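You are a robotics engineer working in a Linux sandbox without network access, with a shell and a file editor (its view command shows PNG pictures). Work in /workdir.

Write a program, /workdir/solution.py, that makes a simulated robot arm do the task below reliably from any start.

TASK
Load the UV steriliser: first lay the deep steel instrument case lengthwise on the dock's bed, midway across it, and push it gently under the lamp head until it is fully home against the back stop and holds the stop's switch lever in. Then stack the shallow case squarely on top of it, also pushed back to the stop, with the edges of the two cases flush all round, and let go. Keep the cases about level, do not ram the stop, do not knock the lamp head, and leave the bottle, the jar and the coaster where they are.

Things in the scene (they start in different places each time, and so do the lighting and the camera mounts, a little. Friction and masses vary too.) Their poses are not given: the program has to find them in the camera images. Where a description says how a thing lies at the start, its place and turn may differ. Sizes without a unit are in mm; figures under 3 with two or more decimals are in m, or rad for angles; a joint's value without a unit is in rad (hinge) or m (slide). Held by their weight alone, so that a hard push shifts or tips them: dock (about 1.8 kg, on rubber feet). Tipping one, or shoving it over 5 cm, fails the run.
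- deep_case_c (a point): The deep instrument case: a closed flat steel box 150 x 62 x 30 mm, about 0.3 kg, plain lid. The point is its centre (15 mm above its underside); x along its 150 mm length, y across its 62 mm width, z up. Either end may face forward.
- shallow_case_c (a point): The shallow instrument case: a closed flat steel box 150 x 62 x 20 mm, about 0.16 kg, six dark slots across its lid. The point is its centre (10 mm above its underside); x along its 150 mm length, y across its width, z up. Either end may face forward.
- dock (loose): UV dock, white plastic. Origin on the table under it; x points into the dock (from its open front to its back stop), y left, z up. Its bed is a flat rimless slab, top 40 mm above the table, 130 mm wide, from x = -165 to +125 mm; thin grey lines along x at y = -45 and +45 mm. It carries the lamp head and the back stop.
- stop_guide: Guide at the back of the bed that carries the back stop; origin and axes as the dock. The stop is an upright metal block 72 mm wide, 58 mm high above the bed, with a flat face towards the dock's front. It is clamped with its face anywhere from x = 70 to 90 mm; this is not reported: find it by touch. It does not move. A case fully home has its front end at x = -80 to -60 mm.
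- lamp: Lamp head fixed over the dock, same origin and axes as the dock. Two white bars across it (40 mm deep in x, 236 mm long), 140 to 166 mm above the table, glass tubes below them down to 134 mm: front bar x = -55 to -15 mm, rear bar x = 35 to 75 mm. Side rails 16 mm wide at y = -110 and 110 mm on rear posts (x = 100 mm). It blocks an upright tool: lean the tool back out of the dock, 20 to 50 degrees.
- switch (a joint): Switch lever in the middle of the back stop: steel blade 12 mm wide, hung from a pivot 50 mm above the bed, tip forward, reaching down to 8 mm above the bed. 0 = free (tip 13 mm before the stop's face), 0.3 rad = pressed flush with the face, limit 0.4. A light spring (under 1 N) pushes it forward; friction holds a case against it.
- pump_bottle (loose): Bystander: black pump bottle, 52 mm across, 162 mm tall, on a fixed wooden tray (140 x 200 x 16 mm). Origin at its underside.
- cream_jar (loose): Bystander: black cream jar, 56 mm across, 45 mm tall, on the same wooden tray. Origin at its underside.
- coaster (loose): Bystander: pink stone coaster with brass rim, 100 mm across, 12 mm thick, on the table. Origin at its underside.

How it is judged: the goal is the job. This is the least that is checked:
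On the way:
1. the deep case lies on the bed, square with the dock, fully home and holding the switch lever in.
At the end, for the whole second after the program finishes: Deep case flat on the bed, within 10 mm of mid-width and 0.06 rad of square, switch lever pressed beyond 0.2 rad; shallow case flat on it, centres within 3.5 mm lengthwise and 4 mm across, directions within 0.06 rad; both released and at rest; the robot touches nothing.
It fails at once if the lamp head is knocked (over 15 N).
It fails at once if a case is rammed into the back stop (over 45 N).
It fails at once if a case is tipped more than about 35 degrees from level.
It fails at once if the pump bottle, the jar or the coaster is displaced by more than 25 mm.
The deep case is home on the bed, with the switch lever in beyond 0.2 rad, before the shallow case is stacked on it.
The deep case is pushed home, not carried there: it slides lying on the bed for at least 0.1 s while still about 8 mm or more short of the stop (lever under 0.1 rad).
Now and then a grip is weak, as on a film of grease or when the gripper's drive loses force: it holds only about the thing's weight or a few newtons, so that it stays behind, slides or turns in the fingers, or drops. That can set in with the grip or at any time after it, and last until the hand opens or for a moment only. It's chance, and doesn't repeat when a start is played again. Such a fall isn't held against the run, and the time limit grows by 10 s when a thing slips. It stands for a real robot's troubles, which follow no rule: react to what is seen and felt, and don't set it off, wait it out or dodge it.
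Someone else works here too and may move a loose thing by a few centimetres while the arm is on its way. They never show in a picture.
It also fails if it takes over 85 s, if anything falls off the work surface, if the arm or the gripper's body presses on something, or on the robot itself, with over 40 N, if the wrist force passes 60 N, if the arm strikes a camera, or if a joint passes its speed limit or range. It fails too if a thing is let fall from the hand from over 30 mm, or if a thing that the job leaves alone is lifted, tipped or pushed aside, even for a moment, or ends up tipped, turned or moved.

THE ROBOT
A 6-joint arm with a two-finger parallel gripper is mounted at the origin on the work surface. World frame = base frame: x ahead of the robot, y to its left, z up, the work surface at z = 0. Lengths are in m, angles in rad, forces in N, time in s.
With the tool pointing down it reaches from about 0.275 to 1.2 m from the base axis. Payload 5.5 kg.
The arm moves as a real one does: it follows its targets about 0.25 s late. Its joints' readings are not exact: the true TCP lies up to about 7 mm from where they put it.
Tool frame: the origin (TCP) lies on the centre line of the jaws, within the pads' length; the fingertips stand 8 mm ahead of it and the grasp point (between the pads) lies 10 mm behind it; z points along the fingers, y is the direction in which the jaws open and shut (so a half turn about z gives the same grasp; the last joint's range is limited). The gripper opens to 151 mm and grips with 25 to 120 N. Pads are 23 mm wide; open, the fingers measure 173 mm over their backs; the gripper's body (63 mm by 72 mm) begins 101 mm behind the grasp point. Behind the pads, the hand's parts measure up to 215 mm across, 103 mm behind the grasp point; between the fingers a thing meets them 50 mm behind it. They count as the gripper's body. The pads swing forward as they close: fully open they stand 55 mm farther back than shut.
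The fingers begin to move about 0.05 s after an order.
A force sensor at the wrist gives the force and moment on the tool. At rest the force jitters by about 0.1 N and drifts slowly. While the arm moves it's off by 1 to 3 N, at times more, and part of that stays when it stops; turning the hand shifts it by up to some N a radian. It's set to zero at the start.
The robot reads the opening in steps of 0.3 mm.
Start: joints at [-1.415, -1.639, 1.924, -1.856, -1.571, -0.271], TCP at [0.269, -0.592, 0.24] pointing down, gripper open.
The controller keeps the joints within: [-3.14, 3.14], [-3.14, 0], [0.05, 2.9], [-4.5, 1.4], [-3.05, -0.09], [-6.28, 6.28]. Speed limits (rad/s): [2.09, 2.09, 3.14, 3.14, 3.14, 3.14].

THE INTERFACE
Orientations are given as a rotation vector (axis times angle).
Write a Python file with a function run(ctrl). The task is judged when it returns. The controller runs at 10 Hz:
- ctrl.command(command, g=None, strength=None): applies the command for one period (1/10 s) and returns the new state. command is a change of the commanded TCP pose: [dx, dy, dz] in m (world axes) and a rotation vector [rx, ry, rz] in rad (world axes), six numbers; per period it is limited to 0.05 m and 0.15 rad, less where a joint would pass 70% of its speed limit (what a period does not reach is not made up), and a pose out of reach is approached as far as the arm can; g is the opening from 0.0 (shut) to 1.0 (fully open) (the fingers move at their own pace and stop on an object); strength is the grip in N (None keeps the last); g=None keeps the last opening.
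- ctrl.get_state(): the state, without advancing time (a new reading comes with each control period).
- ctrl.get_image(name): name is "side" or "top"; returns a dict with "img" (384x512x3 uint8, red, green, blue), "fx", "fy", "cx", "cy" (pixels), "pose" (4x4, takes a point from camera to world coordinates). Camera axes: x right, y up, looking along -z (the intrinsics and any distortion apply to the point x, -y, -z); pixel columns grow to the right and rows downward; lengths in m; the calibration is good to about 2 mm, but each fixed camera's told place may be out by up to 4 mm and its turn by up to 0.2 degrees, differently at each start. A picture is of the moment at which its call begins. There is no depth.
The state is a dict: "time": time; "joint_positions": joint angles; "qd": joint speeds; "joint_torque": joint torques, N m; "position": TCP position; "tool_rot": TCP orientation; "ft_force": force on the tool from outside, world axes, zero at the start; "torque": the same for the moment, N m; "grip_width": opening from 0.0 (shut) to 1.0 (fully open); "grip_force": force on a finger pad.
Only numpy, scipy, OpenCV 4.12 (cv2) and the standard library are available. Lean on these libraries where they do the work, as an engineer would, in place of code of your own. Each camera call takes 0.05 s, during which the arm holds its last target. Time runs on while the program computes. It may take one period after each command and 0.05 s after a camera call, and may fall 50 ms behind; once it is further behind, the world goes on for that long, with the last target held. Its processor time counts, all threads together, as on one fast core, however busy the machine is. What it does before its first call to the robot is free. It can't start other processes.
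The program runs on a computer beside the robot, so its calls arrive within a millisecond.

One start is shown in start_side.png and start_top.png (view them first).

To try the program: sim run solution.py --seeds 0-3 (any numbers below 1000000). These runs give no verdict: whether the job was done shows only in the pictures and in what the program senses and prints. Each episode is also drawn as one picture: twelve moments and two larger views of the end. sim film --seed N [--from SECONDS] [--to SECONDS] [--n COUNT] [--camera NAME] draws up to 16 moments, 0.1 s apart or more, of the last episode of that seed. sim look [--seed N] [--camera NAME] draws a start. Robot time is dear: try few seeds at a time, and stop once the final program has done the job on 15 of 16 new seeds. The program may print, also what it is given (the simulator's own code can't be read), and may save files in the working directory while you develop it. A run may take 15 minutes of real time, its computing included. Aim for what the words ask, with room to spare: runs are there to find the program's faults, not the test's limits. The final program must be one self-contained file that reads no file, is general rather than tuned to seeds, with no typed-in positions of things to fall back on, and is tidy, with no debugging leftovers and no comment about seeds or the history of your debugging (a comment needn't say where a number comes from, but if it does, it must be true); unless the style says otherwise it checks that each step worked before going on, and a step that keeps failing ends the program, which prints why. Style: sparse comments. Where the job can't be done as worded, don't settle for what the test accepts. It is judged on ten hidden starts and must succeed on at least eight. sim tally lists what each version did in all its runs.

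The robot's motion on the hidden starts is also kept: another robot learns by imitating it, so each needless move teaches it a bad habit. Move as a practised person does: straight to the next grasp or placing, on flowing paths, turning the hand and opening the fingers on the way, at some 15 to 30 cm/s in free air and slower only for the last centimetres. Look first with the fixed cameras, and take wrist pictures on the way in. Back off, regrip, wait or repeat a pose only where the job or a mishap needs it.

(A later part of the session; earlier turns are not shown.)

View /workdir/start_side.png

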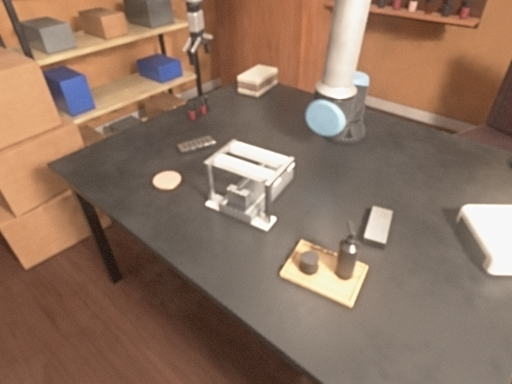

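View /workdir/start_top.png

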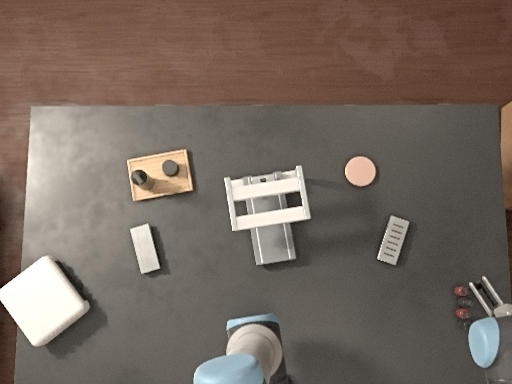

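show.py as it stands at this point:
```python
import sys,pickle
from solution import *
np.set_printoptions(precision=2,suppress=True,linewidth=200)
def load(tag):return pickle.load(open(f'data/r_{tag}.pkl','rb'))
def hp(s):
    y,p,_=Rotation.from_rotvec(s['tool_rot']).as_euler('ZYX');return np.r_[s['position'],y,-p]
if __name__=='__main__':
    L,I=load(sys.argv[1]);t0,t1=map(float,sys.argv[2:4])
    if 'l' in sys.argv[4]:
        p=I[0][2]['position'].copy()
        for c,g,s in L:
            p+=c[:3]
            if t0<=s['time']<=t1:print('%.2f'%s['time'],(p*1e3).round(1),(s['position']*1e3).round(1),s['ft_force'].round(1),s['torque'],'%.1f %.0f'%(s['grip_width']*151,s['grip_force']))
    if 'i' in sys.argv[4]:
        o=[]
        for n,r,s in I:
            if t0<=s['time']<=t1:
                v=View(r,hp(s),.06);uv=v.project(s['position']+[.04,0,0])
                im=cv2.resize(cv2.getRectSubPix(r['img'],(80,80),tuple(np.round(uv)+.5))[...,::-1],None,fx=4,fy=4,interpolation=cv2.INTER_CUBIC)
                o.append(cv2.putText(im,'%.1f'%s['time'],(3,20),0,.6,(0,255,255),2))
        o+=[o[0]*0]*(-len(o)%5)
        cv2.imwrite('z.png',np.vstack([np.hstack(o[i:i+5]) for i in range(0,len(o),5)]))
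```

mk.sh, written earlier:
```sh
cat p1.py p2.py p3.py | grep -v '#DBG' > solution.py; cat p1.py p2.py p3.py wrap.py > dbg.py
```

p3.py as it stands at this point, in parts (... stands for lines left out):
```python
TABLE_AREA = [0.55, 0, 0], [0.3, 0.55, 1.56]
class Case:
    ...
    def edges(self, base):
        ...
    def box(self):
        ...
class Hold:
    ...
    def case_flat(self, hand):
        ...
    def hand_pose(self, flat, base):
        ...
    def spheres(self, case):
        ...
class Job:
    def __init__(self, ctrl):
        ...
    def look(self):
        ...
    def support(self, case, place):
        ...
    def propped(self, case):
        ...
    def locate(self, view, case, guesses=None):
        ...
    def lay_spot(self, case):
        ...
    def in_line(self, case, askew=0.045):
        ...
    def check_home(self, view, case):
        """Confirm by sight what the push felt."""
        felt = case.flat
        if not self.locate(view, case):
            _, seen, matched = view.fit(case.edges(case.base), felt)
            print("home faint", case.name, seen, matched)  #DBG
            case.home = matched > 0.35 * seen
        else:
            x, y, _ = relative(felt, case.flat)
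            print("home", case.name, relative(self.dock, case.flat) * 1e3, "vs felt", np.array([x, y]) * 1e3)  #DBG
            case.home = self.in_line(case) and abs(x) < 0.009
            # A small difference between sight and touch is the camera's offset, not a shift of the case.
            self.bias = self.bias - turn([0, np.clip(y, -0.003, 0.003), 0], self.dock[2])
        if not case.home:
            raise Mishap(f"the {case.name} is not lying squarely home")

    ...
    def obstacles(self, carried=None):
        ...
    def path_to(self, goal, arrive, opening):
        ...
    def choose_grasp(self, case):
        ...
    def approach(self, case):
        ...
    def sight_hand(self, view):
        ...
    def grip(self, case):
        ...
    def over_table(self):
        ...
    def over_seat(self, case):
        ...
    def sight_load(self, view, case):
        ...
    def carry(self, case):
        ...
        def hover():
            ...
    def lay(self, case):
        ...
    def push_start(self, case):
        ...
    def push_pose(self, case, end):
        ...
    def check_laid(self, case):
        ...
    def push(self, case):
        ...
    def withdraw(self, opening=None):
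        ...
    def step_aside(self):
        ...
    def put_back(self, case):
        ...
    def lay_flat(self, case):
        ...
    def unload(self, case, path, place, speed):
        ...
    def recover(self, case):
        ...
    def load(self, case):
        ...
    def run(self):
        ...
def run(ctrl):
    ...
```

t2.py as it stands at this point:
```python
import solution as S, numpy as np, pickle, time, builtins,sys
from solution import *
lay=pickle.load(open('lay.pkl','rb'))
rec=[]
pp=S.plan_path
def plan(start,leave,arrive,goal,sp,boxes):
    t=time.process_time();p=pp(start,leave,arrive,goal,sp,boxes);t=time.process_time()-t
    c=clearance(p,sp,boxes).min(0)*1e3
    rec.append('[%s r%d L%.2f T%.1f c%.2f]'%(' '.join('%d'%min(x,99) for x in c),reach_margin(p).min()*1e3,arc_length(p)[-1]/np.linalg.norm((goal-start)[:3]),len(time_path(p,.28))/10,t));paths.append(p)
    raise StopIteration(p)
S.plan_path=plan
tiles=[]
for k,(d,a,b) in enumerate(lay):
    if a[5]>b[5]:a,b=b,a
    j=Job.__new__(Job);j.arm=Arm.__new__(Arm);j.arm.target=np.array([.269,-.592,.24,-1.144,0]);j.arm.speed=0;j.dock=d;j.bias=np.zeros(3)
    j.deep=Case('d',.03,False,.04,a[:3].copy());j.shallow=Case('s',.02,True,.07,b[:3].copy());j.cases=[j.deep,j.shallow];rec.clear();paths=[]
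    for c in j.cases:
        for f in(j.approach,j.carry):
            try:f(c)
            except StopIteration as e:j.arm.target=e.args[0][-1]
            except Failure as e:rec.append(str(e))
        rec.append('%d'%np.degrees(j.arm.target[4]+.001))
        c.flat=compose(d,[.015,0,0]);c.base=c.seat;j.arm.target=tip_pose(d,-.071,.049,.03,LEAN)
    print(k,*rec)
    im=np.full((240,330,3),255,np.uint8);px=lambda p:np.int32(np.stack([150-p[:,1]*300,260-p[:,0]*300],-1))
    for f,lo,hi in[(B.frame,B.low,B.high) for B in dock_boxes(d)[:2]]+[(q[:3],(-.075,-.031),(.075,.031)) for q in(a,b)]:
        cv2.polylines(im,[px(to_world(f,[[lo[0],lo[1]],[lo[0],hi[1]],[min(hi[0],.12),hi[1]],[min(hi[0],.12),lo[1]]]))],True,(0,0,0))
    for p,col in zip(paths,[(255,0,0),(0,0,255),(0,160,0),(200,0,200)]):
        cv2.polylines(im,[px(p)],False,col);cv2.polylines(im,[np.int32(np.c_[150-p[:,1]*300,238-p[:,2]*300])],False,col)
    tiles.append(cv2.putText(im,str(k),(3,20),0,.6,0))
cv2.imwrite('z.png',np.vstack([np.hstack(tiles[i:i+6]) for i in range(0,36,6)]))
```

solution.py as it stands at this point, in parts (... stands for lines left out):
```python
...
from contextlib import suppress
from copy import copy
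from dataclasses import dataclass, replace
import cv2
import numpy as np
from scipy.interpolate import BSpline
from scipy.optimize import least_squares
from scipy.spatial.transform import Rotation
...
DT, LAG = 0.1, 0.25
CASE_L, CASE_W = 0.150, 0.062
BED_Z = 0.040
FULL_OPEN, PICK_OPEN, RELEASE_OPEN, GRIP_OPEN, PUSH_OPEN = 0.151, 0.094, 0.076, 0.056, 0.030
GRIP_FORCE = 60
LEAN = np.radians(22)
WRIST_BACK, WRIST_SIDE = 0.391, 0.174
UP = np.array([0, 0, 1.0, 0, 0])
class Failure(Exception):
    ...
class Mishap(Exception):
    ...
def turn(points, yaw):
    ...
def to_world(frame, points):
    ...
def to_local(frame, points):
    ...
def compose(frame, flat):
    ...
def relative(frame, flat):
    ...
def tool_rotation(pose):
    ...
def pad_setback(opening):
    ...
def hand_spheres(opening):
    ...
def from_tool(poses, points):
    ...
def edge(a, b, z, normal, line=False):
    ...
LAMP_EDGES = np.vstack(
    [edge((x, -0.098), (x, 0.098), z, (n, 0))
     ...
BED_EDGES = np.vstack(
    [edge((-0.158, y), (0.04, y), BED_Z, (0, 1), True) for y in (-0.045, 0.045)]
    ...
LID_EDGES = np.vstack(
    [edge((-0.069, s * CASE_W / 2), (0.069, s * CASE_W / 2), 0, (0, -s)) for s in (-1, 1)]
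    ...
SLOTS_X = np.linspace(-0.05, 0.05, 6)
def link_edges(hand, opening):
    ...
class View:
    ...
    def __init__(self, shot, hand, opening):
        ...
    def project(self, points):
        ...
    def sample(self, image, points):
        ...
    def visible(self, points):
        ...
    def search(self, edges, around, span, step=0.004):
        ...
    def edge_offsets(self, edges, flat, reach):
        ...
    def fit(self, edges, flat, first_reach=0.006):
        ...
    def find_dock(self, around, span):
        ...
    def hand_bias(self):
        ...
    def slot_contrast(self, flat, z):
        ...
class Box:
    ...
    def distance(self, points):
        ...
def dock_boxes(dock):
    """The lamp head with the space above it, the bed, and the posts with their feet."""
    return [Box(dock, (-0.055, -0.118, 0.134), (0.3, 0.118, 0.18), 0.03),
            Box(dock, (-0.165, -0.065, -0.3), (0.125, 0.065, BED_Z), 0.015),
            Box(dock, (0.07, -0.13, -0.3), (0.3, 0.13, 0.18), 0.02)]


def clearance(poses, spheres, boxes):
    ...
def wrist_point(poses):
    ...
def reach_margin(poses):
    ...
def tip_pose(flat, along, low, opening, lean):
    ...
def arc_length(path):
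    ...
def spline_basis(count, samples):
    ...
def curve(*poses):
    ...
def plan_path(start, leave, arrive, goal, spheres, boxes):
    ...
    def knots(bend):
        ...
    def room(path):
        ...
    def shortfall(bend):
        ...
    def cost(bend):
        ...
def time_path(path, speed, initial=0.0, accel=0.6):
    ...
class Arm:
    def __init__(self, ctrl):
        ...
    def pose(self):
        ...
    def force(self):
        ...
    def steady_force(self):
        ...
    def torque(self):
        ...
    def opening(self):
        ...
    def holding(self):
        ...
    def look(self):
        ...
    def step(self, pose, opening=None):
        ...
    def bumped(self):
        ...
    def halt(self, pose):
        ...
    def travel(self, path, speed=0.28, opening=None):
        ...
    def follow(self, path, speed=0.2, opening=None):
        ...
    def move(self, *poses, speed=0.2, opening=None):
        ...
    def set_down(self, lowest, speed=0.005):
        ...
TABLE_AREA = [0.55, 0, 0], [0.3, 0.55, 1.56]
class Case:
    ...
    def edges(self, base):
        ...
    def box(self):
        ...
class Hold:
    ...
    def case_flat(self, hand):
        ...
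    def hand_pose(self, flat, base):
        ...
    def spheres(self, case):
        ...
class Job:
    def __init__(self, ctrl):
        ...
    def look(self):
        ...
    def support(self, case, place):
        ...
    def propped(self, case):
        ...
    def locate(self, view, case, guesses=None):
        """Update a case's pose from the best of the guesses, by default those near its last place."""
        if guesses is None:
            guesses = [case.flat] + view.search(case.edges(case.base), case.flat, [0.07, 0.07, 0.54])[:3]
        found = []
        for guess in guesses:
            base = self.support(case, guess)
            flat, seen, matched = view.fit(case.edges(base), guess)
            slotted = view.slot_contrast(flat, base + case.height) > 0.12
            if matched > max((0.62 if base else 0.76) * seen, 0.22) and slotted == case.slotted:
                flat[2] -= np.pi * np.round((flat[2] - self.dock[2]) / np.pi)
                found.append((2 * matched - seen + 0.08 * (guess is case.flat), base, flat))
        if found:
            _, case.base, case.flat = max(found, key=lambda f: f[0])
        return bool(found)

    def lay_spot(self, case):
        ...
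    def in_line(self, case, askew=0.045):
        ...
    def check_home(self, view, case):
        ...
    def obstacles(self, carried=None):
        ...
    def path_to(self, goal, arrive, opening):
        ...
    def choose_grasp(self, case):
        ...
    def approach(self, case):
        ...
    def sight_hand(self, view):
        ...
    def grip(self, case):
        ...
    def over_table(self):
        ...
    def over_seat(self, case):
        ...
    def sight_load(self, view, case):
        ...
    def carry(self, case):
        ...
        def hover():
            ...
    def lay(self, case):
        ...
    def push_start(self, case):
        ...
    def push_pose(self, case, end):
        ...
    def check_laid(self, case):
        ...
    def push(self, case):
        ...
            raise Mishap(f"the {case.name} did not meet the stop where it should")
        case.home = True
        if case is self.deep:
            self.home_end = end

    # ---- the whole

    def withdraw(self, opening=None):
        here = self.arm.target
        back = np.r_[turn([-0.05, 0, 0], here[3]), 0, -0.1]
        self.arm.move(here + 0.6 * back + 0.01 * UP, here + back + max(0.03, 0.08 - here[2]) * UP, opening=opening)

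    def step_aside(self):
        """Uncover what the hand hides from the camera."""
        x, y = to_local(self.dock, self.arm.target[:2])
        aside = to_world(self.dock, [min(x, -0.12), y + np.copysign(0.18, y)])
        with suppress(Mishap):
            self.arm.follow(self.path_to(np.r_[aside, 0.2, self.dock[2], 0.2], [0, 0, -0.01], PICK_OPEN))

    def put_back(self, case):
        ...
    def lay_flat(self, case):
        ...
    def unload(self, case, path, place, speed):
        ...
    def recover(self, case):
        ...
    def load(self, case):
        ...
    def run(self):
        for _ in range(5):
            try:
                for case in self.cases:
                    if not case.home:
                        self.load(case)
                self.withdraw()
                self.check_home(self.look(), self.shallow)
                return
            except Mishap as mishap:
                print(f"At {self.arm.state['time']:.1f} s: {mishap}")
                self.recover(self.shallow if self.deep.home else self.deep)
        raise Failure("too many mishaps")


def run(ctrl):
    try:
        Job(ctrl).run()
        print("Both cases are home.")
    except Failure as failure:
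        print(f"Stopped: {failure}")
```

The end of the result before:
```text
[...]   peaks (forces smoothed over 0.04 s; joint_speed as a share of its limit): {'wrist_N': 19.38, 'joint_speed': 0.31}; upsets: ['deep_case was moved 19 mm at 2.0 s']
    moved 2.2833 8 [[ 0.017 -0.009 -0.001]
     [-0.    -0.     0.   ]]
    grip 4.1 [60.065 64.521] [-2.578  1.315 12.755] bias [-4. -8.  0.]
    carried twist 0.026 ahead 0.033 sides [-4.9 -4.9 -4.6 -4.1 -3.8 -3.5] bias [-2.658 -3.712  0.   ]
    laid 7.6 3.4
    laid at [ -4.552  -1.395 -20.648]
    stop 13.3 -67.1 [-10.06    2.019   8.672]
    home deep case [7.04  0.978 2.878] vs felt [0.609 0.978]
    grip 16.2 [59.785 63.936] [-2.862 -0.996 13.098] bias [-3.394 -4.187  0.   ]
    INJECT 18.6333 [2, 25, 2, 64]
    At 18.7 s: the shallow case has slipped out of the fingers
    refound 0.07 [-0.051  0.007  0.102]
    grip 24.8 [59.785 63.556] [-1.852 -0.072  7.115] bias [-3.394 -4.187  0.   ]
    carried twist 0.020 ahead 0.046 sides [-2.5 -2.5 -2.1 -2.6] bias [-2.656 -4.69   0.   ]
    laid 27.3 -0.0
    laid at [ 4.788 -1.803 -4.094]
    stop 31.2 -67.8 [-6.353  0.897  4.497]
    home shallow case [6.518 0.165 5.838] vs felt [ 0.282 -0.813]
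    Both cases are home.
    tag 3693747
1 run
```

```bash
cd /workdir; grep -A16 '^seed 2' b3.txt | grep -e load -e laid;  grep -A16 '^seed 2' b5.txt | grep -e load -e laid; python3 show.py 3693747 3.6 7.7 l
```

```text
       load 4.2 [ 2.1 -2.5 25.9] 0.61 0.6 18 False True [ 0.08 -1.26 -0.06]
       load 4.3 [-0.2  0.   5.3] 0.6 0.6 18 False True [-0.04  0.46 -0.01]
       load 4.7 [-0.  -0.2 -3.3] 0.6 0.6 18 False True [-0.22  0.35 -0.09]
       load 5.0 [-0.1 -0.8 -5. ] 0.59 0.59 18 False True [-0.09  0.37 -0.04]
       load 5.4 [-0.6 -0.8  1.4] 0.6 0.6 18 False True [-0.06  0.37 -0.03]
       load 5.7 [ -1.   -0.4 -12.7] 0.4 0.4 13 False True [-0.04  0.38 -0.02]
       load 6.1 [-0.7 -0.7 19.3] 0.33 0.31 18 False False [0.06 0.39 0.02]
       load 6.4 [-5.9 -0.2  8.1] 0.2 0.2 0 False False [0.09 0.41 0.04]
       load 6.8 [-4.  -0.  20.1] 0.31 0.18 18 True False [0.07 0.37 0.03]
    laid 8.1 0.4 True
       load 4.2 [ 2.3 -2.6 25.8] 0.61 0.61 18 False True [ 0.09 -1.26 -0.06]
       load 4.3 [-0.1  0.1  6.1] 0.6 0.6 18 False True [-0.04  0.46 -0.01]
       load 4.7 [ 0.2 -0.3 -2.4] 0.6 0.6 18 False True [-0.22  0.35 -0.09]
       load 5.0 [-0.2 -0.7 -8.3] 0.59 0.59 18 False True [-0.09  0.37 -0.04]
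       load 5.4 [-0.6 -0.8  1.1] 0.6 0.6 18 False True [-0.05  0.37 -0.03]
       load 5.7 [ -0.9  -0.3 -15. ] 0.4 0.4 13 False True [-0.04  0.38 -0.02]
       load 6.1 [ -6.8  -1.1 -32.3] 0.18 0.18 0 False False [ 0.01  0.26 -0.01]
       load 6.4 [ -6.3  -1.2 -31.9] 0.21 0.19 0 False False [-0.01  0.19 -0.02]
       load 6.8 [ -0.2  -1.6 -36.6] 0.33 0.18 18 True False [ 0.01  0.2  -0.01]
    laid 7.6 3.4
3.63 [ 530.1 -320.1   17.9] [ 527.4 -318.9   24.8] [ 0.1 -0.5  0.3] [0.18 1.18 0.01] 93.9 0
3.78 [ 530.1 -320.1   17.9] [ 529.  -319.6   20.7] [-0.4  0.3  0.2] [ 0.17  1.17 -0.01] 87.7 0
3.88 [ 530.1 -320.1   18.6] [ 529.5 -319.8   19.3] [-0.1  0.2  0.3] [ 0.16  1.17 -0.01] 71.8 0
3.98 [ 530.1 -320.1   18.6] [ 530.4 -320.5   19.5] [-3.4  1.8 11.5] [1.02 0.56 0.27] 60.1 65
4.08 [ 530.1 -320.1   18.6] [ 530.5 -320.6   19.5] [-2.6  1.3 12.8] [0.9  0.38 0.25] 60.1 65
4.18 [ 529.8 -320.    21.5] [ 530.6 -320.7   19.6] [ 1.2 -0.7  6.2] [ 0.08 -0.08 -0.06] 60.1 64
4.33 [ 528.  -316.2   29.6] [ 529.8 -319.8   20.2] [ 0.9 -0.3 -2.8] [ 0.21  1.63 -0.01] 60.1 64
4.48 [ 526.3 -308.3   40. ] [ 528.8 -317.7   25. ] [-0.2  0.  -2.1] [ 0.15  1.59 -0.03] 60.1 64
4.58 [ 524.7 -294.1   48.8] [ 527.8 -314.1   30.6] [-0.1 -0.8 -2.4] [ 0.09  1.58 -0.08] 60.1 64
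4.68 [ 523.4 -272.9   55. ] [ 526.6 -306.5   37.9] [-0.4 -1.9 -1. ] [ 0.04  1.55 -0.09] 60.1 64
4.83 [ 522.3 -248.8   58.5] [ 525.  -287.9   47.9] [ 0.8 -0.1 -1.8] [ 0.15  1.55 -0.05] 60.1 64
4.93 [ 521.4 -224.7   61. ] [ 524.  -272.4   52.7] [-0.9 -1.  -2.6] [ 0.12  1.53 -0.07] 60.1 64
5.03 [ 520.8 -200.6   63.3] [ 523.3 -253.1   56.5] [-0.9 -0.6 -3.5] [ 0.19  1.55 -0.04] 60.1 64
5.18 [ 520.4 -176.3   65.6] [ 522.2 -222.6   60.6] [-0.  -1.  -3.4] [ 0.28  1.56 -0.01] 60.1 64
5.28 [ 520.2 -152.1   67.8] [ 521.7 -203.4   62.8] [ 0.2 -0.4 -2.4] [ 0.19  1.57 -0.03] 60.1 64
5.38 [ 520.4 -127.9   69.8] [ 521.5 -182.1   64.9] [-0.4  0.6 -3.5] [ 0.24  1.55 -0.03] 60.1 64
5.53 [ 520.9 -103.5   71.6] [ 521.3 -150.6   67.6] [-1.6  0.2 -2.1] [ 0.29  1.56 -0.01] 60.1 64
5.63 [521.7 -79.2  73.2] [ 521.4 -130.9   69.2] [-0.4 -0.1 -2.2] [ 0.22  1.56 -0.03] 60.1 64
5.73 [522.7 -54.9  74.6] [ 521.9 -109.5   70.8] [ 0.9 -1.7 -1.9] [ 0.25  1.55 -0.02] 60.1 64
5.88 [523.8 -30.6  75.7] [522.7 -77.9  72.7] [ 0.7 -2.1 -2.1] [ 0.3   1.55 -0.  ] 60.1 64
5.98 [525.5  -9.4  76.3] [523.4 -58.4  73.8] [ 1.5  1.3 -1.8] [0.66 1.13 0.22] 60.1 64
6.08 [527.8   6.1  76.3] [524.5 -38.2  74.7] [-1.3 -0.1 -1.2] [ 0.28  1.42 -0.01] 60.3 52
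6.23 [530.4  16.4  75.8] [526.5 -12.3  75.5] [-0.   0.1 -1.7] [0.36 1.43 0.03] 60.9 37
6.33 [533.7  24.1  74.9] [528.    0.2  75.6] [ 0.   0.6 -2. ] [0.3  1.45 0.  ] 60.9 37
6.43 [537.7  29.1  73.5] [530.3  10.5  75.4] [ 0.1  0.2 -1.5] [ 0.25  1.36 -0.02] 60.9 37
6.58 [541.6  31.   71.9] [534.4  21.6  74.3] [ 0.2 -0.3 -1.7] [ 0.28  1.37 -0.02] 60.9 37
6.68 [544.   31.2  71. ] [537.2  25.9  73.3] [-0.3  0.2 -2.1] [ 0.27  1.38 -0.02] 60.9 36
6.78 [545.1  31.2  70.5] [540.   28.5  72.3] [ 0.6  0.  -1.7] [ 0.27  1.36 -0.01] 60.9 36
6.93 [545.2  31.2  68.4] [543.   30.3  71.1] [ 0.  -0.  -0.7] [ 0.26  1.37 -0.02] 60.9 36
7.03 [545.2  31.2  65.7] [544.   30.8  70. ] [-0.3  0.1 -0.9] [ 0.25  1.38 -0.03] 60.9 36
7.13 [545.2  31.2  63.3] [544.5  31.   68.3] [ 0.1 -0.1 -0.9] [ 0.26  1.39 -0.01] 60.9 35
7.23 [545.2  31.2  62.5] [544.8  31.1  66.3] [-0.7 -0.1 -0.9] [ 0.27  1.4  -0.01] 60.9 35
7.33 [545.2  31.2  62. ] [545.1  31.1  64.7] [-2.1  0.4  3.9] [ 0.21  1.18 -0.02] 60.9 36
7.43 [545.2  31.2  61.5] [545.4  31.   63.8] [-1.2 -0.1  4.6] [ 0.1   0.93 -0.04] 60.9 37
7.53 [545.2  31.2  64.3] [545.2  31.1  62.8] [-0.2 -0.1  0.1] [0.24 1.21 0.  ] 67.3 0
7.63 [545.2  31.2  64.3] [545.1  31.2  62.9] [-0.2 -0.2 -0. ] [ 0.24  1.16 -0.  ] 76.0 0
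```

```bash
cd /workdir; grep -A16 '^seed 2' b4.txt | grep -e load -e laid; python3 show.py 3693747 5.3 9.2 i; sim tally
```

View /workdir/z.png

```text
       load 4.2 [ 2.5 -3.6  0.3] 0.6 0.58 18 False True [-0.21 -0.94 -0.09]
       load 4.3 [-0.4  0.3  3.3] 0.61 0.6 18 False True [-0.07  0.3  -0.02]
       load 4.7 [-1.7  0.   9.7] 0.59 0.59 18 False True [-0.22  0.35 -0.09]
       load 5.0 [-1.9 -0.7  1.4] 0.58 0.58 18 False True [-0.09  0.38 -0.03]
       load 5.4 [-1.9 -1.2  3.3] 0.58 0.58 18 False True [-0.05  0.38 -0.03]
       load 5.7 [-2.5 -0.8 -8.3] 0.4 0.4 13 False True [-0.04  0.38 -0.02]
       load 6.1 [ -1.8  -1.  -17.1] 0.32 0.28 17 False False [0.06 0.4  0.02]
       load 6.4 [-6.1 -0.3 19.2] 0.2 0.19 0 False False [0.1  0.41 0.04]
       load 6.8 [-3.4 -0.1 23.5] 0.31 0.17 18 True False [0.07 0.36 0.03]
    laid 7.6 3.5
version 1, grab.py: 10 runs, on seeds 0-9; peak wrist force 0 N, highest fall 0 mm, largest shift of a thing to be left alone 0 mm
version 2, exp1.py: 4 runs, on seeds 0-3; peak wrist force 55 N, highest fall 0 mm, largest shift of a thing to be left alone 0 mm
version 3, dbg.py: 2 runs, on seeds 0-1; peak wrist force 18 N, highest fall 0 mm, largest shift of a thing to be left alone 0 mm
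version 4, dbg.py: 4 runs, on seeds 1-4; peak wrist force 0 N, highest fall 0 mm, largest shift of a thing to be left alone 0 mm
version 5, dbg.py: 4 runs, on seeds 1-4; peak wrist force 19 N, highest fall 0 mm, largest shift of a thing to be left alone 0 mm
version 6, dbg.py: 8 runs, on seeds 9,11,20,29,32-33,42,53; peak wrist force 19 N, highest fall 0 mm, largest shift of a thing to be left alone 0 mm
version 7, loosen.py: 4 runs, on seeds 0-3; peak wrist force 61 N, highest fall 25 mm, largest shift of a thing to be left alone 0 mm
version 8, loosen.py: 4 runs, on seeds 0-3; peak wrist force 19 N, highest fall 24 mm, largest shift of a thing to be left alone 0 mm
version 9, loosen.py: 3 runs, on seeds 0-2; peak wrist force 21 N, highest fall 9 mm, largest shift of a thing to be left alone 0 mm
version 10, loosen.py: 1 runs, on seeds 2; peak wrist force 19 N, highest fall 4 mm, largest shift of a thing to be left alone 0 mm
The program as it stands hasn't run.
```

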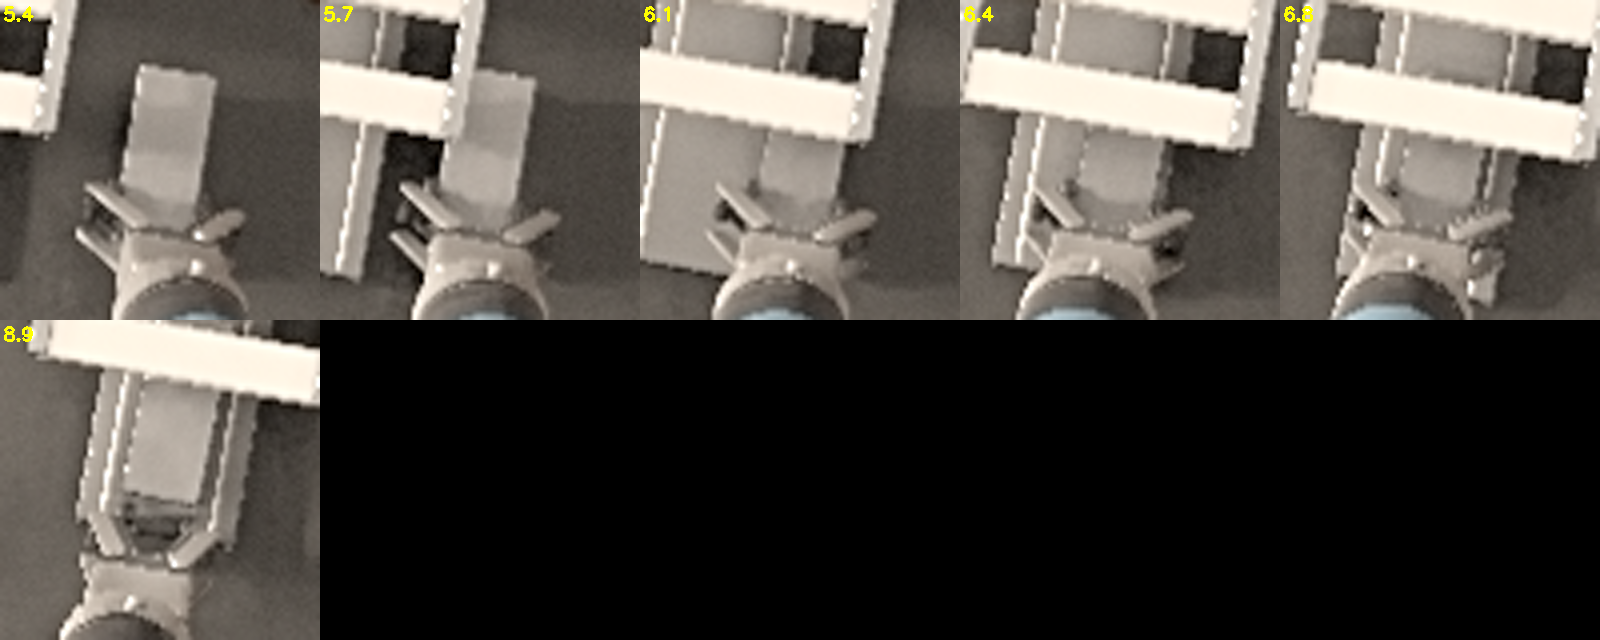

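```bash
cd /workdir; python3 - <<'E'
def rep(a,b):
    global s
    assert s.count(a)==1,a
    s=s.replace(a,b)
s=open('p3.py').read()
a=s.index("    def withdraw(");b=s.index("    def step_aside(")
s=s[:a]+'''    def withdraw(self):
        """Lift clear, drawing back as far as the lamp allows."""
        here = self.arm.target
        spheres, lamp = hand_spheres(self.arm.opening), self.obstacles()[:1]
        for distance in (0.05, 0.025, 0.0):
            back = np.r_[turn([-distance, 0, 0], here[3]), 0, -2 * distance]
            path = curve(here, here + 0.6 * back + 0.01 * UP, here + back + max(0.03, 0.08 - here[2]) * UP)
            room = clearance(path, spheres, lamp)[:, 0]
            if room.min() > min(0.012, room[0] - 0.002):
                self.arm.follow(path)
                return

'''+s[b:]
rep('''        raise Failure("too many mishaps")
''','''        raise Failure("too many mishaps")

    def summary(self):
        deep, offset = relative(self.dock, self.deep.flat), relative(self.deep.flat, self.shallow.flat)
        return (f"Both cases are home. Deep: front end at {1e3 * (deep[0] - CASE_L / 2):.0f} mm, "
                f"{1e3 * deep[1]:+.1f} mm from mid-width, {deep[2]:+.3f} rad. Shallow on it: "
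                f"{1e3 * offset[0]:+.1f} mm along, {1e3 * offset[1]:+.1f} mm across, {offset[2]:+.3f} rad.")
''')
rep('''        Job(ctrl).run()
        print("Both cases are home.")
''','''        job = Job(ctrl)
        job.run()
        print(job.summary())
''')
rep('''            print("home faint", case.name, seen, matched)  #DBG
''','''            print(f"The {case.name} is hard to see; its place is known by touch only.")
''')
rep("            slotted = view","            slotted = view")
open('p3.py','w').write(s)
s=open('p2.py').read()
rep('"""The lamp head with the space above it, the bed, and the posts with their feet."""','"""The lamp head, the bed, and the posts with their feet."""')
open('p2.py','w').write(s)
E
sh mk.sh; sed -n '/- the job/,$p' solution.py; python3 -c "import solution"; grep -n -i -e dbg -e seed solution.py
```

```bash
cd /workdir; sim run solution.py --seeds 1000-1007 | tee f1.txt | grep -v printed
```

```text
# ---------------------------------------------------------------- the job

TABLE_AREA = [0.55, 0, 0], [0.3, 0.55, 1.56]


@dataclass(eq=False)
class Case:
    name: str
    height: float
    slotted: bool
    seat: float  # height of its underside once loaded
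    leeway: float  # sideways error that is accepted
    flat: np.ndarray = None
    base: float = 0.0  # height of its underside now
    home: bool = False
    origin: np.ndarray = None  # where it was first picked up

    def edges(self, base):
        return LID_EDGES + [0, 0, base + self.height, 0, 0, 0]

    def box(self):
        return Box(self.flat, (-CASE_L / 2, -CASE_W / 2, -0.3),
                   (CASE_L / 2, CASE_W / 2, self.base + self.height), 0.014)


@dataclass
class Hold:
    """How a case sits in the fingers, and where the hand has been with it."""
    ahead: float
    above: float  # of the TCP over the case's underside
    idle_torque: float
    trail: list
    twist: float = 0.0

    def case_flat(self, hand):
        return compose(hand[[0, 1, 3]] + [0, 0, self.twist], [self.ahead, 0, 0])

    def hand_pose(self, flat, base):
        return np.r_[to_world(flat, [-self.ahead, 0]), base + self.above, flat[2] - self.twist, self.trail[0][4]]

    def spheres(self, case):
        rim = [[self.ahead + x, y, z - self.above] for x in np.linspace(-CASE_L / 2, CASE_L / 2, 7)
               for y in (-CASE_W / 2, CASE_W / 2) for z in (0, case.height)]
        rim = tool_rotation(self.trail[0] * [0, 0, 0, 0, 1]).inv().apply(rim)
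        return np.vstack([hand_spheres(CASE_W), np.pad(rim, ((0, 0), (0, 1)))])


class Job:
    def __init__(self, ctrl):
        self.arm = Arm(ctrl)
        self.deep = Case("deep case", 0.030, False, BED_Z, 0.007)
        self.shallow = Case("shallow case", 0.020, True, BED_Z + 0.030, 0.0032)
        self.cases = [self.deep, self.shallow]
        self.bias = np.zeros(3)  # added to a flat pose seen by the camera, gives it in the arm's terms
        self.hand_sightings = []
        self.hold = None
        self.home_end = None  # dock x of the deep case's front end, found by touch
        view = self.arm.look()
        self.dock = view.find_dock([0.6, 0, 0], [0.25, 0.4, 0.6])
        if self.dock is None:
            raise Failure("the dock is not in sight")
        guesses = view.search(self.deep.edges(0), *TABLE_AREA)[:6]
        for case in self.cases:
            if not self.locate(view, case, guesses):
                raise Failure(f"the {case.name} is not in sight")

    # ---- seeing

    def look(self):
        """Take a picture and follow the dock, with whatever lies on it."""
        view = self.arm.look()
        dock = view.find_dock(self.dock, [0.07, 0.07, 0.3])
        if dock is not None:
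            if abs((dock - self.dock) * [1, 1, 0.1]).max() < 0.0012:
                dock = self.dock + 0.3 * (dock - self.dock)
            for case in self.cases:
                if case.base > 0:
                    case.flat = compose(dock, relative(self.dock, case.flat))
            self.dock = dock
        view.dock = self.dock
        return view

    def support(self, case, place):
        """Height of what a case could rest on at a place."""
        under = [dock_boxes(self.dock)[1]] + ([self.deep.box()] if case is self.shallow else [])
        return max([0.0] + [box.high[2] for box in under if box.distance(np.r_[place[:2], 0]) < 0])

    def propped(self, case):
        return any(self.support(case, p) > case.base for p in to_world(case.flat, LID_EDGES[::4, :2]))

    def locate(self, view, case, guesses=None):
        """Update a case's pose from the best of the guesses, by default those near its last place."""
        if guesses is None:
            guesses = [case.flat] + view.search(case.edges(case.base), case.flat, [0.07, 0.07, 0.54])[:3]
        found = []
        for guess in guesses:
            base = self.support(case, guess)
            flat, seen, matched = view.fit(case.edges(base), guess)
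            slotted = view.slot_contrast(flat, base + case.height) > 0.12
            if matched > max((0.62 if base else 0.76) * seen, 0.22) and slotted == case.slotted:
                flat[2] -= np.pi * np.round((flat[2] - self.dock[2]) / np.pi)
                found.append((2 * matched - seen + 0.08 * (guess is case.flat), base, flat))
        if found:
            _, case.base, case.flat = max(found, key=lambda f: f[0])
        return bool(found)

    def lay_spot(self, case):
        """Where a case is laid, in the dock's frame: the shallow one with its middle well over the deep one."""
        if case is self.deep:
            return np.array([-0.06, 0, 0])
        x, y, _ = relative(self.dock, self.deep.flat)
        return np.array([min(x - 0.04, -0.036), y, 0])

    def in_line(self, case, askew=0.045):
        _, y, yaw = relative(self.dock, case.flat) - self.lay_spot(case)
        return case.base == case.seat and abs(y) < case.leeway and abs(yaw) < askew

    def check_home(self, view, case):
        """Confirm by sight what the push felt."""
        felt = case.flat
        if not self.locate(view, case):
            _, seen, matched = view.fit(case.edges(case.base), felt)
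            print(f"The {case.name} is hard to see; its place is known by touch only.")
            case.home = matched > 0.35 * seen
        else:
            x, y, _ = relative(felt, case.flat)
            case.home = self.in_line(case) and abs(x) < 0.009
            # A small difference between sight and touch is the camera's offset, not a shift of the case.
            self.bias = self.bias - turn([0, np.clip(y, -0.003, 0.003), 0], self.dock[2])
        if not case.home:
            raise Mishap(f"the {case.name} is not lying squarely home")

    # ---- picking

    def obstacles(self, carried=None):
        boxes = dock_boxes(self.dock) + [case.box() for case in self.cases if case is not carried]
        return [replace(box, frame=box.frame + self.bias) for box in boxes]

    def path_to(self, goal, arrive, opening):
        start = self.arm.target
        if self.arm.speed > 0.1 or start[2] > 0.15:
            leave = 0.1 * (goal - start)[:3] * [1, 1, 0.5]
        else:
            leave = turn([-0.035, 0, max(0.015, 0.06 - start[2])], start[3])
        return plan_path(start, leave, turn(arrive, goal[3]), goal, hand_spheres(opening), self.obstacles())

    def choose_grasp(self, case):
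        """The grasp nearest the case's middle, with the least lean, that has room here and in the dock."""
        spot = compose(self.dock, self.lay_spot(case))
        low = 0.35 * case.height + 0.0015
        options = [(along, lean) for lean in np.radians([22, 20, 27, 32, 37, 42])
                   for along in (-0.03, -0.043, -0.056)]
        picks = np.array([tip_pose(case.flat, a, case.base + low, CASE_W, lean) for a, lean in options])
        lays = np.array([tip_pose(spot, a, case.seat + low + 0.01, CASE_W, lean) for a, lean in options])
        lamp = dock_boxes(self.dock)[:1]
        room = np.min([clearance(picks, hand_spheres(PICK_OPEN), lamp)[:, 0],
                       clearance(lays, hand_spheres(CASE_W), lamp)[:, 0],
                       reach_margin(picks) + 0.018, reach_margin(lays) + 0.018], axis=0)
        beside = dock_boxes(self.dock)[1:] + [other.box() for other in self.cases if other is not case]
        for opening in (PICK_OPEN, RELEASE_OPEN):
            fits = (room > 0.005) & (clearance(picks, hand_spheres(opening), beside).min(1) > 0.003)
            if fits.any():
                return picks[np.argmax(fits * np.minimum(room, 0.018))], opening
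        raise Failure(f"there is no room to grasp the {case.name}")

    def approach(self, case):
        """Go straight to the grasp, watching for things being moved on the way."""
        arm = self.arm
        for _ in range(5):
            grasp, opening = self.choose_grasp(case)
            planned, bias = np.array([case.flat, self.dock]), self.bias
            on_case = relative(case.flat, grasp[[0, 1, 3]])
            path = self.path_to(grasp + np.r_[bias, 0, 0], [-0.025, 0, 0.06], opening)
            for left in arm.travel(path, opening=opening):
                if left not in (0, 4, 8) and (left < 8 or left % 6):
                    continue
                view = self.look()
                if not self.locate(view, case) and left == 8:
                    raise Mishap(f"the {case.name} is no longer where it was")
                if abs(([case.flat, self.dock] - planned) * [1, 1, 0.08]).max() > 0.007:
                    break
                if self.deep.home and left == 8 and case.base < case.seat:
                    self.check_home(view, self.deep)
                elif not self.deep.home and view.hand[4] > 0.28:
                    self.sight_hand(view)
                arm.trim[[0, 1, 3]] = compose(case.flat, on_case) - grasp[[0, 1, 3]] + self.bias - bias
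            else:
                return
        raise Mishap(f"the {case.name} keeps moving")

    def sight_hand(self, view):
        bias = view.hand_bias()
        if bias is not None:
            self.hand_sightings.append(bias)
            self.bias = np.median(self.hand_sightings, axis=0)

    def grip(self, case):
        arm = self.arm
        rest, idle_torque = arm.steady_force[2], arm.torque[1]
        for i in range(12):
            before = arm.opening
            # The pads swing down as they squeeze, so ease up as they touch.
            rise = 0.0015 if arm.force[2] - rest > 20 else 0.0007 * (i == 1)
            arm.step(arm.target + rise * UP, GRIP_OPEN)
            if abs(arm.opening - before) < 0.0005 and i > 0:
                break
        if not arm.holding or arm.opening > CASE_W + 0.005:
            raise Mishap(f"the fingers missed the {case.name}")
        ahead = relative(arm.target[[0, 1, 3]], case.flat + self.bias)[0]
        self.hold = Hold(ahead, arm.pose[2] - case.base, idle_torque, [arm.target])
        if case.origin is None:
            case.origin = case.flat

    # ---- carrying and laying

    def over_table(self):
        return abs(relative(self.dock, self.hold.case_flat(self.arm.pose))[1]) > 0.1

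    def over_seat(self, case):
        held = relative(self.dock, self.hold.case_flat(self.arm.pose) - self.bias)
        return np.linalg.norm((held - self.lay_spot(case))[:2]) < 0.012

    def sight_load(self, view, case):
        """The held case's pose relative to where it should be, and how much of its outline matches."""
        hold = self.hold
        expected = hold.case_flat(view.hand) - self.bias
        base = view.hand[2] - hold.above
        flat, seen, matched = view.fit(case.edges(base), expected, 0.008)
        error = relative(expected, flat)
        # A case that swings in the fingers looks shorter from above.
        far_end = case.edges(base)[LID_EDGES[:, 3] < 0]
        far_end = far_end[view.visible(to_world(flat, far_end[:, :3]))]
        gone = len(far_end) > 12 and view.edge_offsets(far_end, flat, 0.003)[1].mean() < 0.25
        if self.over_table() and (gone or abs(error[0]) > 0.005 or matched < 0.5 * seen):
            raise Mishap(f"the {case.name} has slipped in the fingers")
        return error, matched

    def carry(self, case):
        """Carry the case to just above its place, measuring on the way how it sits in the fingers."""
        arm, hold = self.arm, self.hold
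        twists, sides = [], []

        def hover():
            return hold.hand_pose(compose(self.dock, self.lay_spot(case)) + self.bias, case.seat + 0.011)

        for _ in range(4):
            goal, planned = hover(), self.dock
            leave = [0, 0, max(0.6 * (goal[2] - arm.target[2]), 0.004)]
            path = plan_path(arm.target, leave, turn([-0.015, 0, 0.004], goal[3]), goal,
                             hold.spheres(case), self.obstacles(case))
            for done, left in enumerate(arm.travel(path, 0.25)):
                hold.trail.append(arm.pose)
                if not arm.holding:
                    raise Mishap(f"the {case.name} has slipped out of the fingers")
                if arm.state["grip_force"] < GRIP_FORCE / 4 and self.over_table():
                    raise Mishap(f"the grip on the {case.name} has gone weak")
                if done and left % 3:
                    continue
                view = self.look()
                error, matched = self.sight_load(view, case)
                if not twists:
                    hold.ahead += error[0]
                if matched > 0.2:
                    twists.append((hold.twist + error[2], matched ** 4))
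                    sighted = to_world(compose(hold.case_flat(view.hand) - self.bias, error), [0.02, 0])
                    hold.twist = np.average([t for t, _ in twists], weights=[w for _, w in twists])
                    sides.append(-to_local(hold.case_flat(view.hand), sighted)[1])
                    if case is self.deep:
                        along = turn(self.bias, -view.hand[3])[0]
                        self.bias = turn([along, np.median(sides[-3:]), 0], view.hand[3])
                if abs((self.dock - planned) * [1, 1, 0.1]).max() > 0.007:
                    break
                arm.trim = hover() - goal
            else:
                return
        raise Mishap("the dock keeps moving")

    def lay(self, case):
        arm, hold = self.arm, self.hold
        spot = compose(self.dock, self.lay_spot(case))
        seated = hold.hand_pose(spot + self.bias, case.seat)
        over = np.r_[seated[:2], arm.target[2], seated[3:]]
        if arm.torque[1] - hold.idle_torque < 0.06:
            raise Mishap(f"the hand no longer bears the {case.name}")
        for _ in arm.travel(curve(arm.target, over, seated + 0.003 * UP), 0.03):
            if not arm.holding:
                raise Mishap(f"the {case.name} has slipped out of the fingers")
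        arm.set_down(seated[2] - 0.003)
        self.hold, case.flat, case.base = None, spot, case.seat
        arm.move(self.push_pose(case, self.push_start(case)))

    # ---- pushing

    def push_start(self, case):
        return relative(self.dock, case.flat)[0] - CASE_L / 2 - 0.013

    def push_pose(self, case, end):
        """Both fingertips half way up the case's front face, at dock x = end."""
        line = compose(self.dock, [0, relative(self.dock, case.flat)[1], 0]) + self.bias
        for lean in np.arange(LEAN, 0, -0.002):
            low = case.seat + case.height / 2 + 0.003 - 0.023 * np.sin(lean)
            pose = tip_pose(line, end - 0.0115 * np.cos(lean), low, PUSH_OPEN, lean)
            if reach_margin(pose) > 0:
                break
        return pose

    def check_laid(self, case):
        dock, seen = self.dock, copy(case)
        view = self.look()
        if abs(self.dock - dock)[:2].max() > 0.002:
            raise Mishap("the dock has moved")
        if self.locate(view, seen):
            if np.any(abs(relative(case.flat, seen.flat)) > [0.012, 0.007, 0.12]):
                raise Mishap(f"the {case.name} is not where it was laid")

    def push(self, case):
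        arm = self.arm
        for _ in range(3):
            arm.step(arm.target, PUSH_OPEN)
        self.check_laid(case)
        if arm.holding:
            raise Mishap(f"the fingers have caught the {case.name}")
        if case is self.deep:
            first, last, creep = -0.08, -0.05, 0.006
        else:
            first, last, creep = self.home_end - 0.002, self.home_end + 0.005, 0.004
        end, speed = self.push_start(case), 0.0
        rest, axis = arm.steady_force, turn([1, 0, 0], self.dock[2])
        while end < last and (rest - arm.force) @ axis < (3.5 if speed < 0.02 else 9):
            speed = min(speed + 0.025, np.clip(2.5 * (first - end), creep, 0.05))
            end += speed * DT
            arm.step(self.push_pose(case, end))
        end -= LAG * speed
        arm.step(self.push_pose(case, end - 0.003))
        case.flat = compose(self.dock, [end + CASE_L / 2, relative(self.dock, case.flat)[1], 0])
        if not first - (0.01 if case is self.deep else 0.001) < end < last - LAG * speed:
            raise Mishap(f"the {case.name} did not meet the stop where it should")
        case.home = True
        if case is self.deep:
            self.home_end = end

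    # ---- the whole

    def withdraw(self):
        """Lift clear, drawing back as far as the lamp allows."""
        here = self.arm.target
        spheres, lamp = hand_spheres(self.arm.opening), self.obstacles()[:1]
        for distance in (0.05, 0.025, 0.0):
            back = np.r_[turn([-distance, 0, 0], here[3]), 0, -2 * distance]
            path = curve(here, here + 0.6 * back + 0.01 * UP, here + back + max(0.03, 0.08 - here[2]) * UP)
            room = clearance(path, spheres, lamp)[:, 0]
            if room.min() > min(0.012, room[0] - 0.002):
                self.arm.follow(path)
                return

    def step_aside(self):
        """Uncover what the hand hides from the camera."""
        x, y = to_local(self.dock, self.arm.target[:2])
        aside = to_world(self.dock, [min(x, -0.12), y + np.copysign(0.18, y)])
        with suppress(Mishap):
            self.arm.follow(self.path_to(np.r_[aside, 0.2, self.dock[2], 0.2], [0, 0, -0.01], PICK_OPEN))

    def put_back(self, case):
        """Lower a badly held case at the nearest clear place that it has passed over."""
        arm, hold = self.arm, self.hold
        places = np.array(hold.trail)
        places[:, 2] = places[0, 2]
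        clear = clearance(places, hold.spheres(case), self.obstacles(case)).min(1) > 0.025
        index = max(np.flatnonzero(clear), default=0)
        arm.halt(arm.pose)
        passed, place = hold.trail[index], places[index]
        slack = np.clip(hold.trail[-1][2] - place[2], 0.004, 0.02)
        self.unload(case, curve(arm.target, *hold.trail[:index:-1], passed, place + slack * UP), place, 0.1)

    def lay_flat(self, case):
        """Take a case that was gripped while propped on an edge back to where it first lay."""
        place = self.hold.hand_pose(case.origin + self.bias, 0)
        path = plan_path(self.arm.target, [0, 0, 0.015], [0, 0, 0.015], place + 0.02 * UP,
                         self.hold.spheres(case), self.obstacles(case))
        self.unload(case, path, place, 0.15)
        self.hold, case.base = None, 0.0

    def unload(self, case, path, place, speed):
        arm = self.arm
        for _ in arm.travel(path, speed):
            if not arm.holding:
                arm.halt(arm.pose)
                return
        arm.set_down(place[2], 0.008)
        case.flat = self.hold.case_flat(arm.pose) - self.bias

    def recover(self, case):
        """Free the hand and find the case again."""
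        arm = self.arm
        with suppress(Mishap):
            if self.hold and arm.holding and not self.over_seat(case):
                self.put_back(case)
        self.hold = None
        for _ in range(3):
            arm.step(arm.target, RELEASE_OPEN + 0.008)
        with suppress(Mishap):
            if arm.target[2] < 0.12:
                self.withdraw()
        for last_try in (False, True):
            view = self.look()
            if self.locate(view, case) or self.locate(view, case, view.search(case.edges(0.02), *TABLE_AREA)[:12]):
                break
            if last_try:
                raise Failure(f"the {case.name} is not to be seen lying flat")
            self.step_aside()
        if case is self.shallow and case.base < case.seat:
            with suppress(Mishap):
                self.check_home(view, self.deep)

    def load(self, case):
        if self.in_line(case):
            start = self.push_pose(case, self.push_start(case))
            self.arm.follow(self.path_to(start, [-0.02, 0, 0.01], PUSH_OPEN), opening=PUSH_OPEN)
        else:
            self.approach(case)
            self.grip(case)
            if self.propped(case):
                self.lay_flat(case)
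                raise Mishap(f"the {case.name} was not level and has been laid flat")
            self.carry(case)
            self.lay(case)
        self.push(case)

    def run(self):
        for _ in range(5):
            try:
                for case in self.cases:
                    if not case.home:
                        self.load(case)
                self.withdraw()
                self.check_home(self.look(), self.shallow)
                return
            except Mishap as mishap:
                print(f"At {self.arm.state['time']:.1f} s: {mishap}")
                self.recover(self.shallow if self.deep.home else self.deep)
        raise Failure("too many mishaps")

    def summary(self):
        deep, offset = relative(self.dock, self.deep.flat), relative(self.deep.flat, self.shallow.flat)
        return (f"Both cases are home. Deep: front end at {1e3 * (deep[0] - CASE_L / 2):.0f} mm, "
                f"{1e3 * deep[1]:+.1f} mm from mid-width, {deep[2]:+.3f} rad. Shallow on it: "
                f"{1e3 * offset[0]:+.1f} mm along, {1e3 * offset[1]:+.1f} mm across, {offset[2]:+.3f} rad.")


def run(ctrl):
    try:
        job = Job(ctrl)
        job.run()
        print(job.summary())
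    except Failure as failure:
        print(f"Stopped: {failure}")
```

```text
seed 1000: ran (27.75 s, 0.5 s of it while the program computed)
  peaks (forces smoothed over 0.04 s; joint_speed as a share of its limit): {'wrist_N': 13.93, 'joint_speed': 0.49}; upsets: ['deep_case was moved 30 mm at 3.2 s']
    Both cases are home. Deep: front end at -68 mm, +1.4 mm from mid-width, -0.003 rad. Shallow on it: -0.4 mm along, -0.3 mm across, +0.004 rad.
seed 1001: ran (26.21 s, 0.46 s of it while the program computed)
  peaks (forces smoothed over 0.04 s; joint_speed as a share of its limit): {'wrist_N': 15.92, 'joint_speed': 0.53}; upsets: ['deep_case was moved 31 mm at 3.5 s']
    Both cases are home. Deep: front end at -79 mm, -0.6 mm from mid-width, -0.001 rad. Shallow on it: -0.3 mm along, -0.4 mm across, +0.001 rad.
seed 1002: ran (30.58 s, 0.38 s of it while the program computed)
  peaks (forces smoothed over 0.04 s; joint_speed as a share of its limit): {'wrist_N': 17.82, 'joint_speed': 0.47}
    At 3.9 s: the grip on the deep case has gone weak
    Both cases are home. Deep: front end at -74 mm, +2.4 mm from mid-width, -0.003 rad. Shallow on it: -0.7 mm along, -0.8 mm across, +0.001 rad.
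seed 1003: ran (32.22 s, 0.57 s of it while the program computed)
  peaks (forces smoothed over 0.04 s; joint_speed as a share of its limit): {'wrist_N': 20.5, 'joint_speed': 0.38}; upsets: ['deep_case was moved 34 mm at 3.5 s']
    At 17.4 s: the deep case is not lying squarely home
    At 21.2 s: the hand met something on its way
    At 24.0 s: the hand met something on its way
    At 26.8 s: the hand met something on its way
    At 29.7 s: the hand met something on its way
    Stopped: too many mishaps
seed 1004: ran (27.11 s, 0.36 s of it while the program computed)
  peaks (forces smoothed over 0.04 s; joint_speed as a share of its limit): {'wrist_N': 20.75, 'joint_speed': 0.41}; upsets: ['deep_case was moved 32 mm at 1.6 s']
    The shallow case is hard to see; its place is known by touch only.
    Both cases are home. Deep: front end at -69 mm, -1.1 mm from mid-width, +0.002 rad. Shallow on it: -0.8 mm along, +0.0 mm across, -0.002 rad.
seed 1005: ran (28.62 s, 0.82 s of it while the program computed)
  peaks (forces smoothed over 0.04 s; joint_speed as a share of its limit): {'wrist_N': 13.84, 'joint_speed': 0.5}
    At 6.5 s: the hand no longer bears the deep case
    The shallow case is hard to see; its place is known by touch only.
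    Both cases are home. Deep: front end at -63 mm, -0.2 mm from mid-width, +0.045 rad. Shallow on it: -1.7 mm along, +0.1 mm across, -0.045 rad.
seed 1006: ran (29.45 s, 0.45 s of it while the program computed)
  peaks (forces smoothed over 0.04 s; joint_speed as a share of its limit): {'wrist_N': 17.51, 'joint_speed': 0.48}; upsets: ['deep_case was moved 27 mm at 3.7 s']
    The deep case is hard to see; its place is known by touch only.
    Both cases are home. Deep: front end at -66 mm, +0.0 mm from mid-width, +0.000 rad. Shallow on it: +2.1 mm along, +1.6 mm across, +0.003 rad.
seed 1007: ran (29.56 s, 0.41 s of it while the program computed)
  peaks (forces smoothed over 0.04 s; joint_speed as a share of its limit): {'wrist_N': 15.85, 'joint_speed': 0.42}; upsets: ['deep_case was moved 19 mm at 4.0 s']
    Both cases are home. Deep: front end at -66 mm, +1.1 mm from mid-width, +0.005 rad. Shallow on it: -0.4 mm along, -1.0 mm across, +0.002 rad.
seed 1000 drawn, picture: /workdir/pics/film_52_1000.png
seed 1001 drawn, picture: /workdir/pics/film_52_1001.png
seed 1002 drawn, picture: /workdir/pics/film_52_1002.png
seed 1003 drawn, picture: /workdir/pics/film_52_1003.png
seed 1004 drawn, picture: /workdir/pics/film_52_1004.png
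seed 1005 drawn, picture: /workdir/pics/film_52_1005.png
seed 1006 drawn, picture: /workdir/pics/film_52_1006.png
seed 1007 drawn, picture: /workdir/pics/film_52_1007.png
8 run
```

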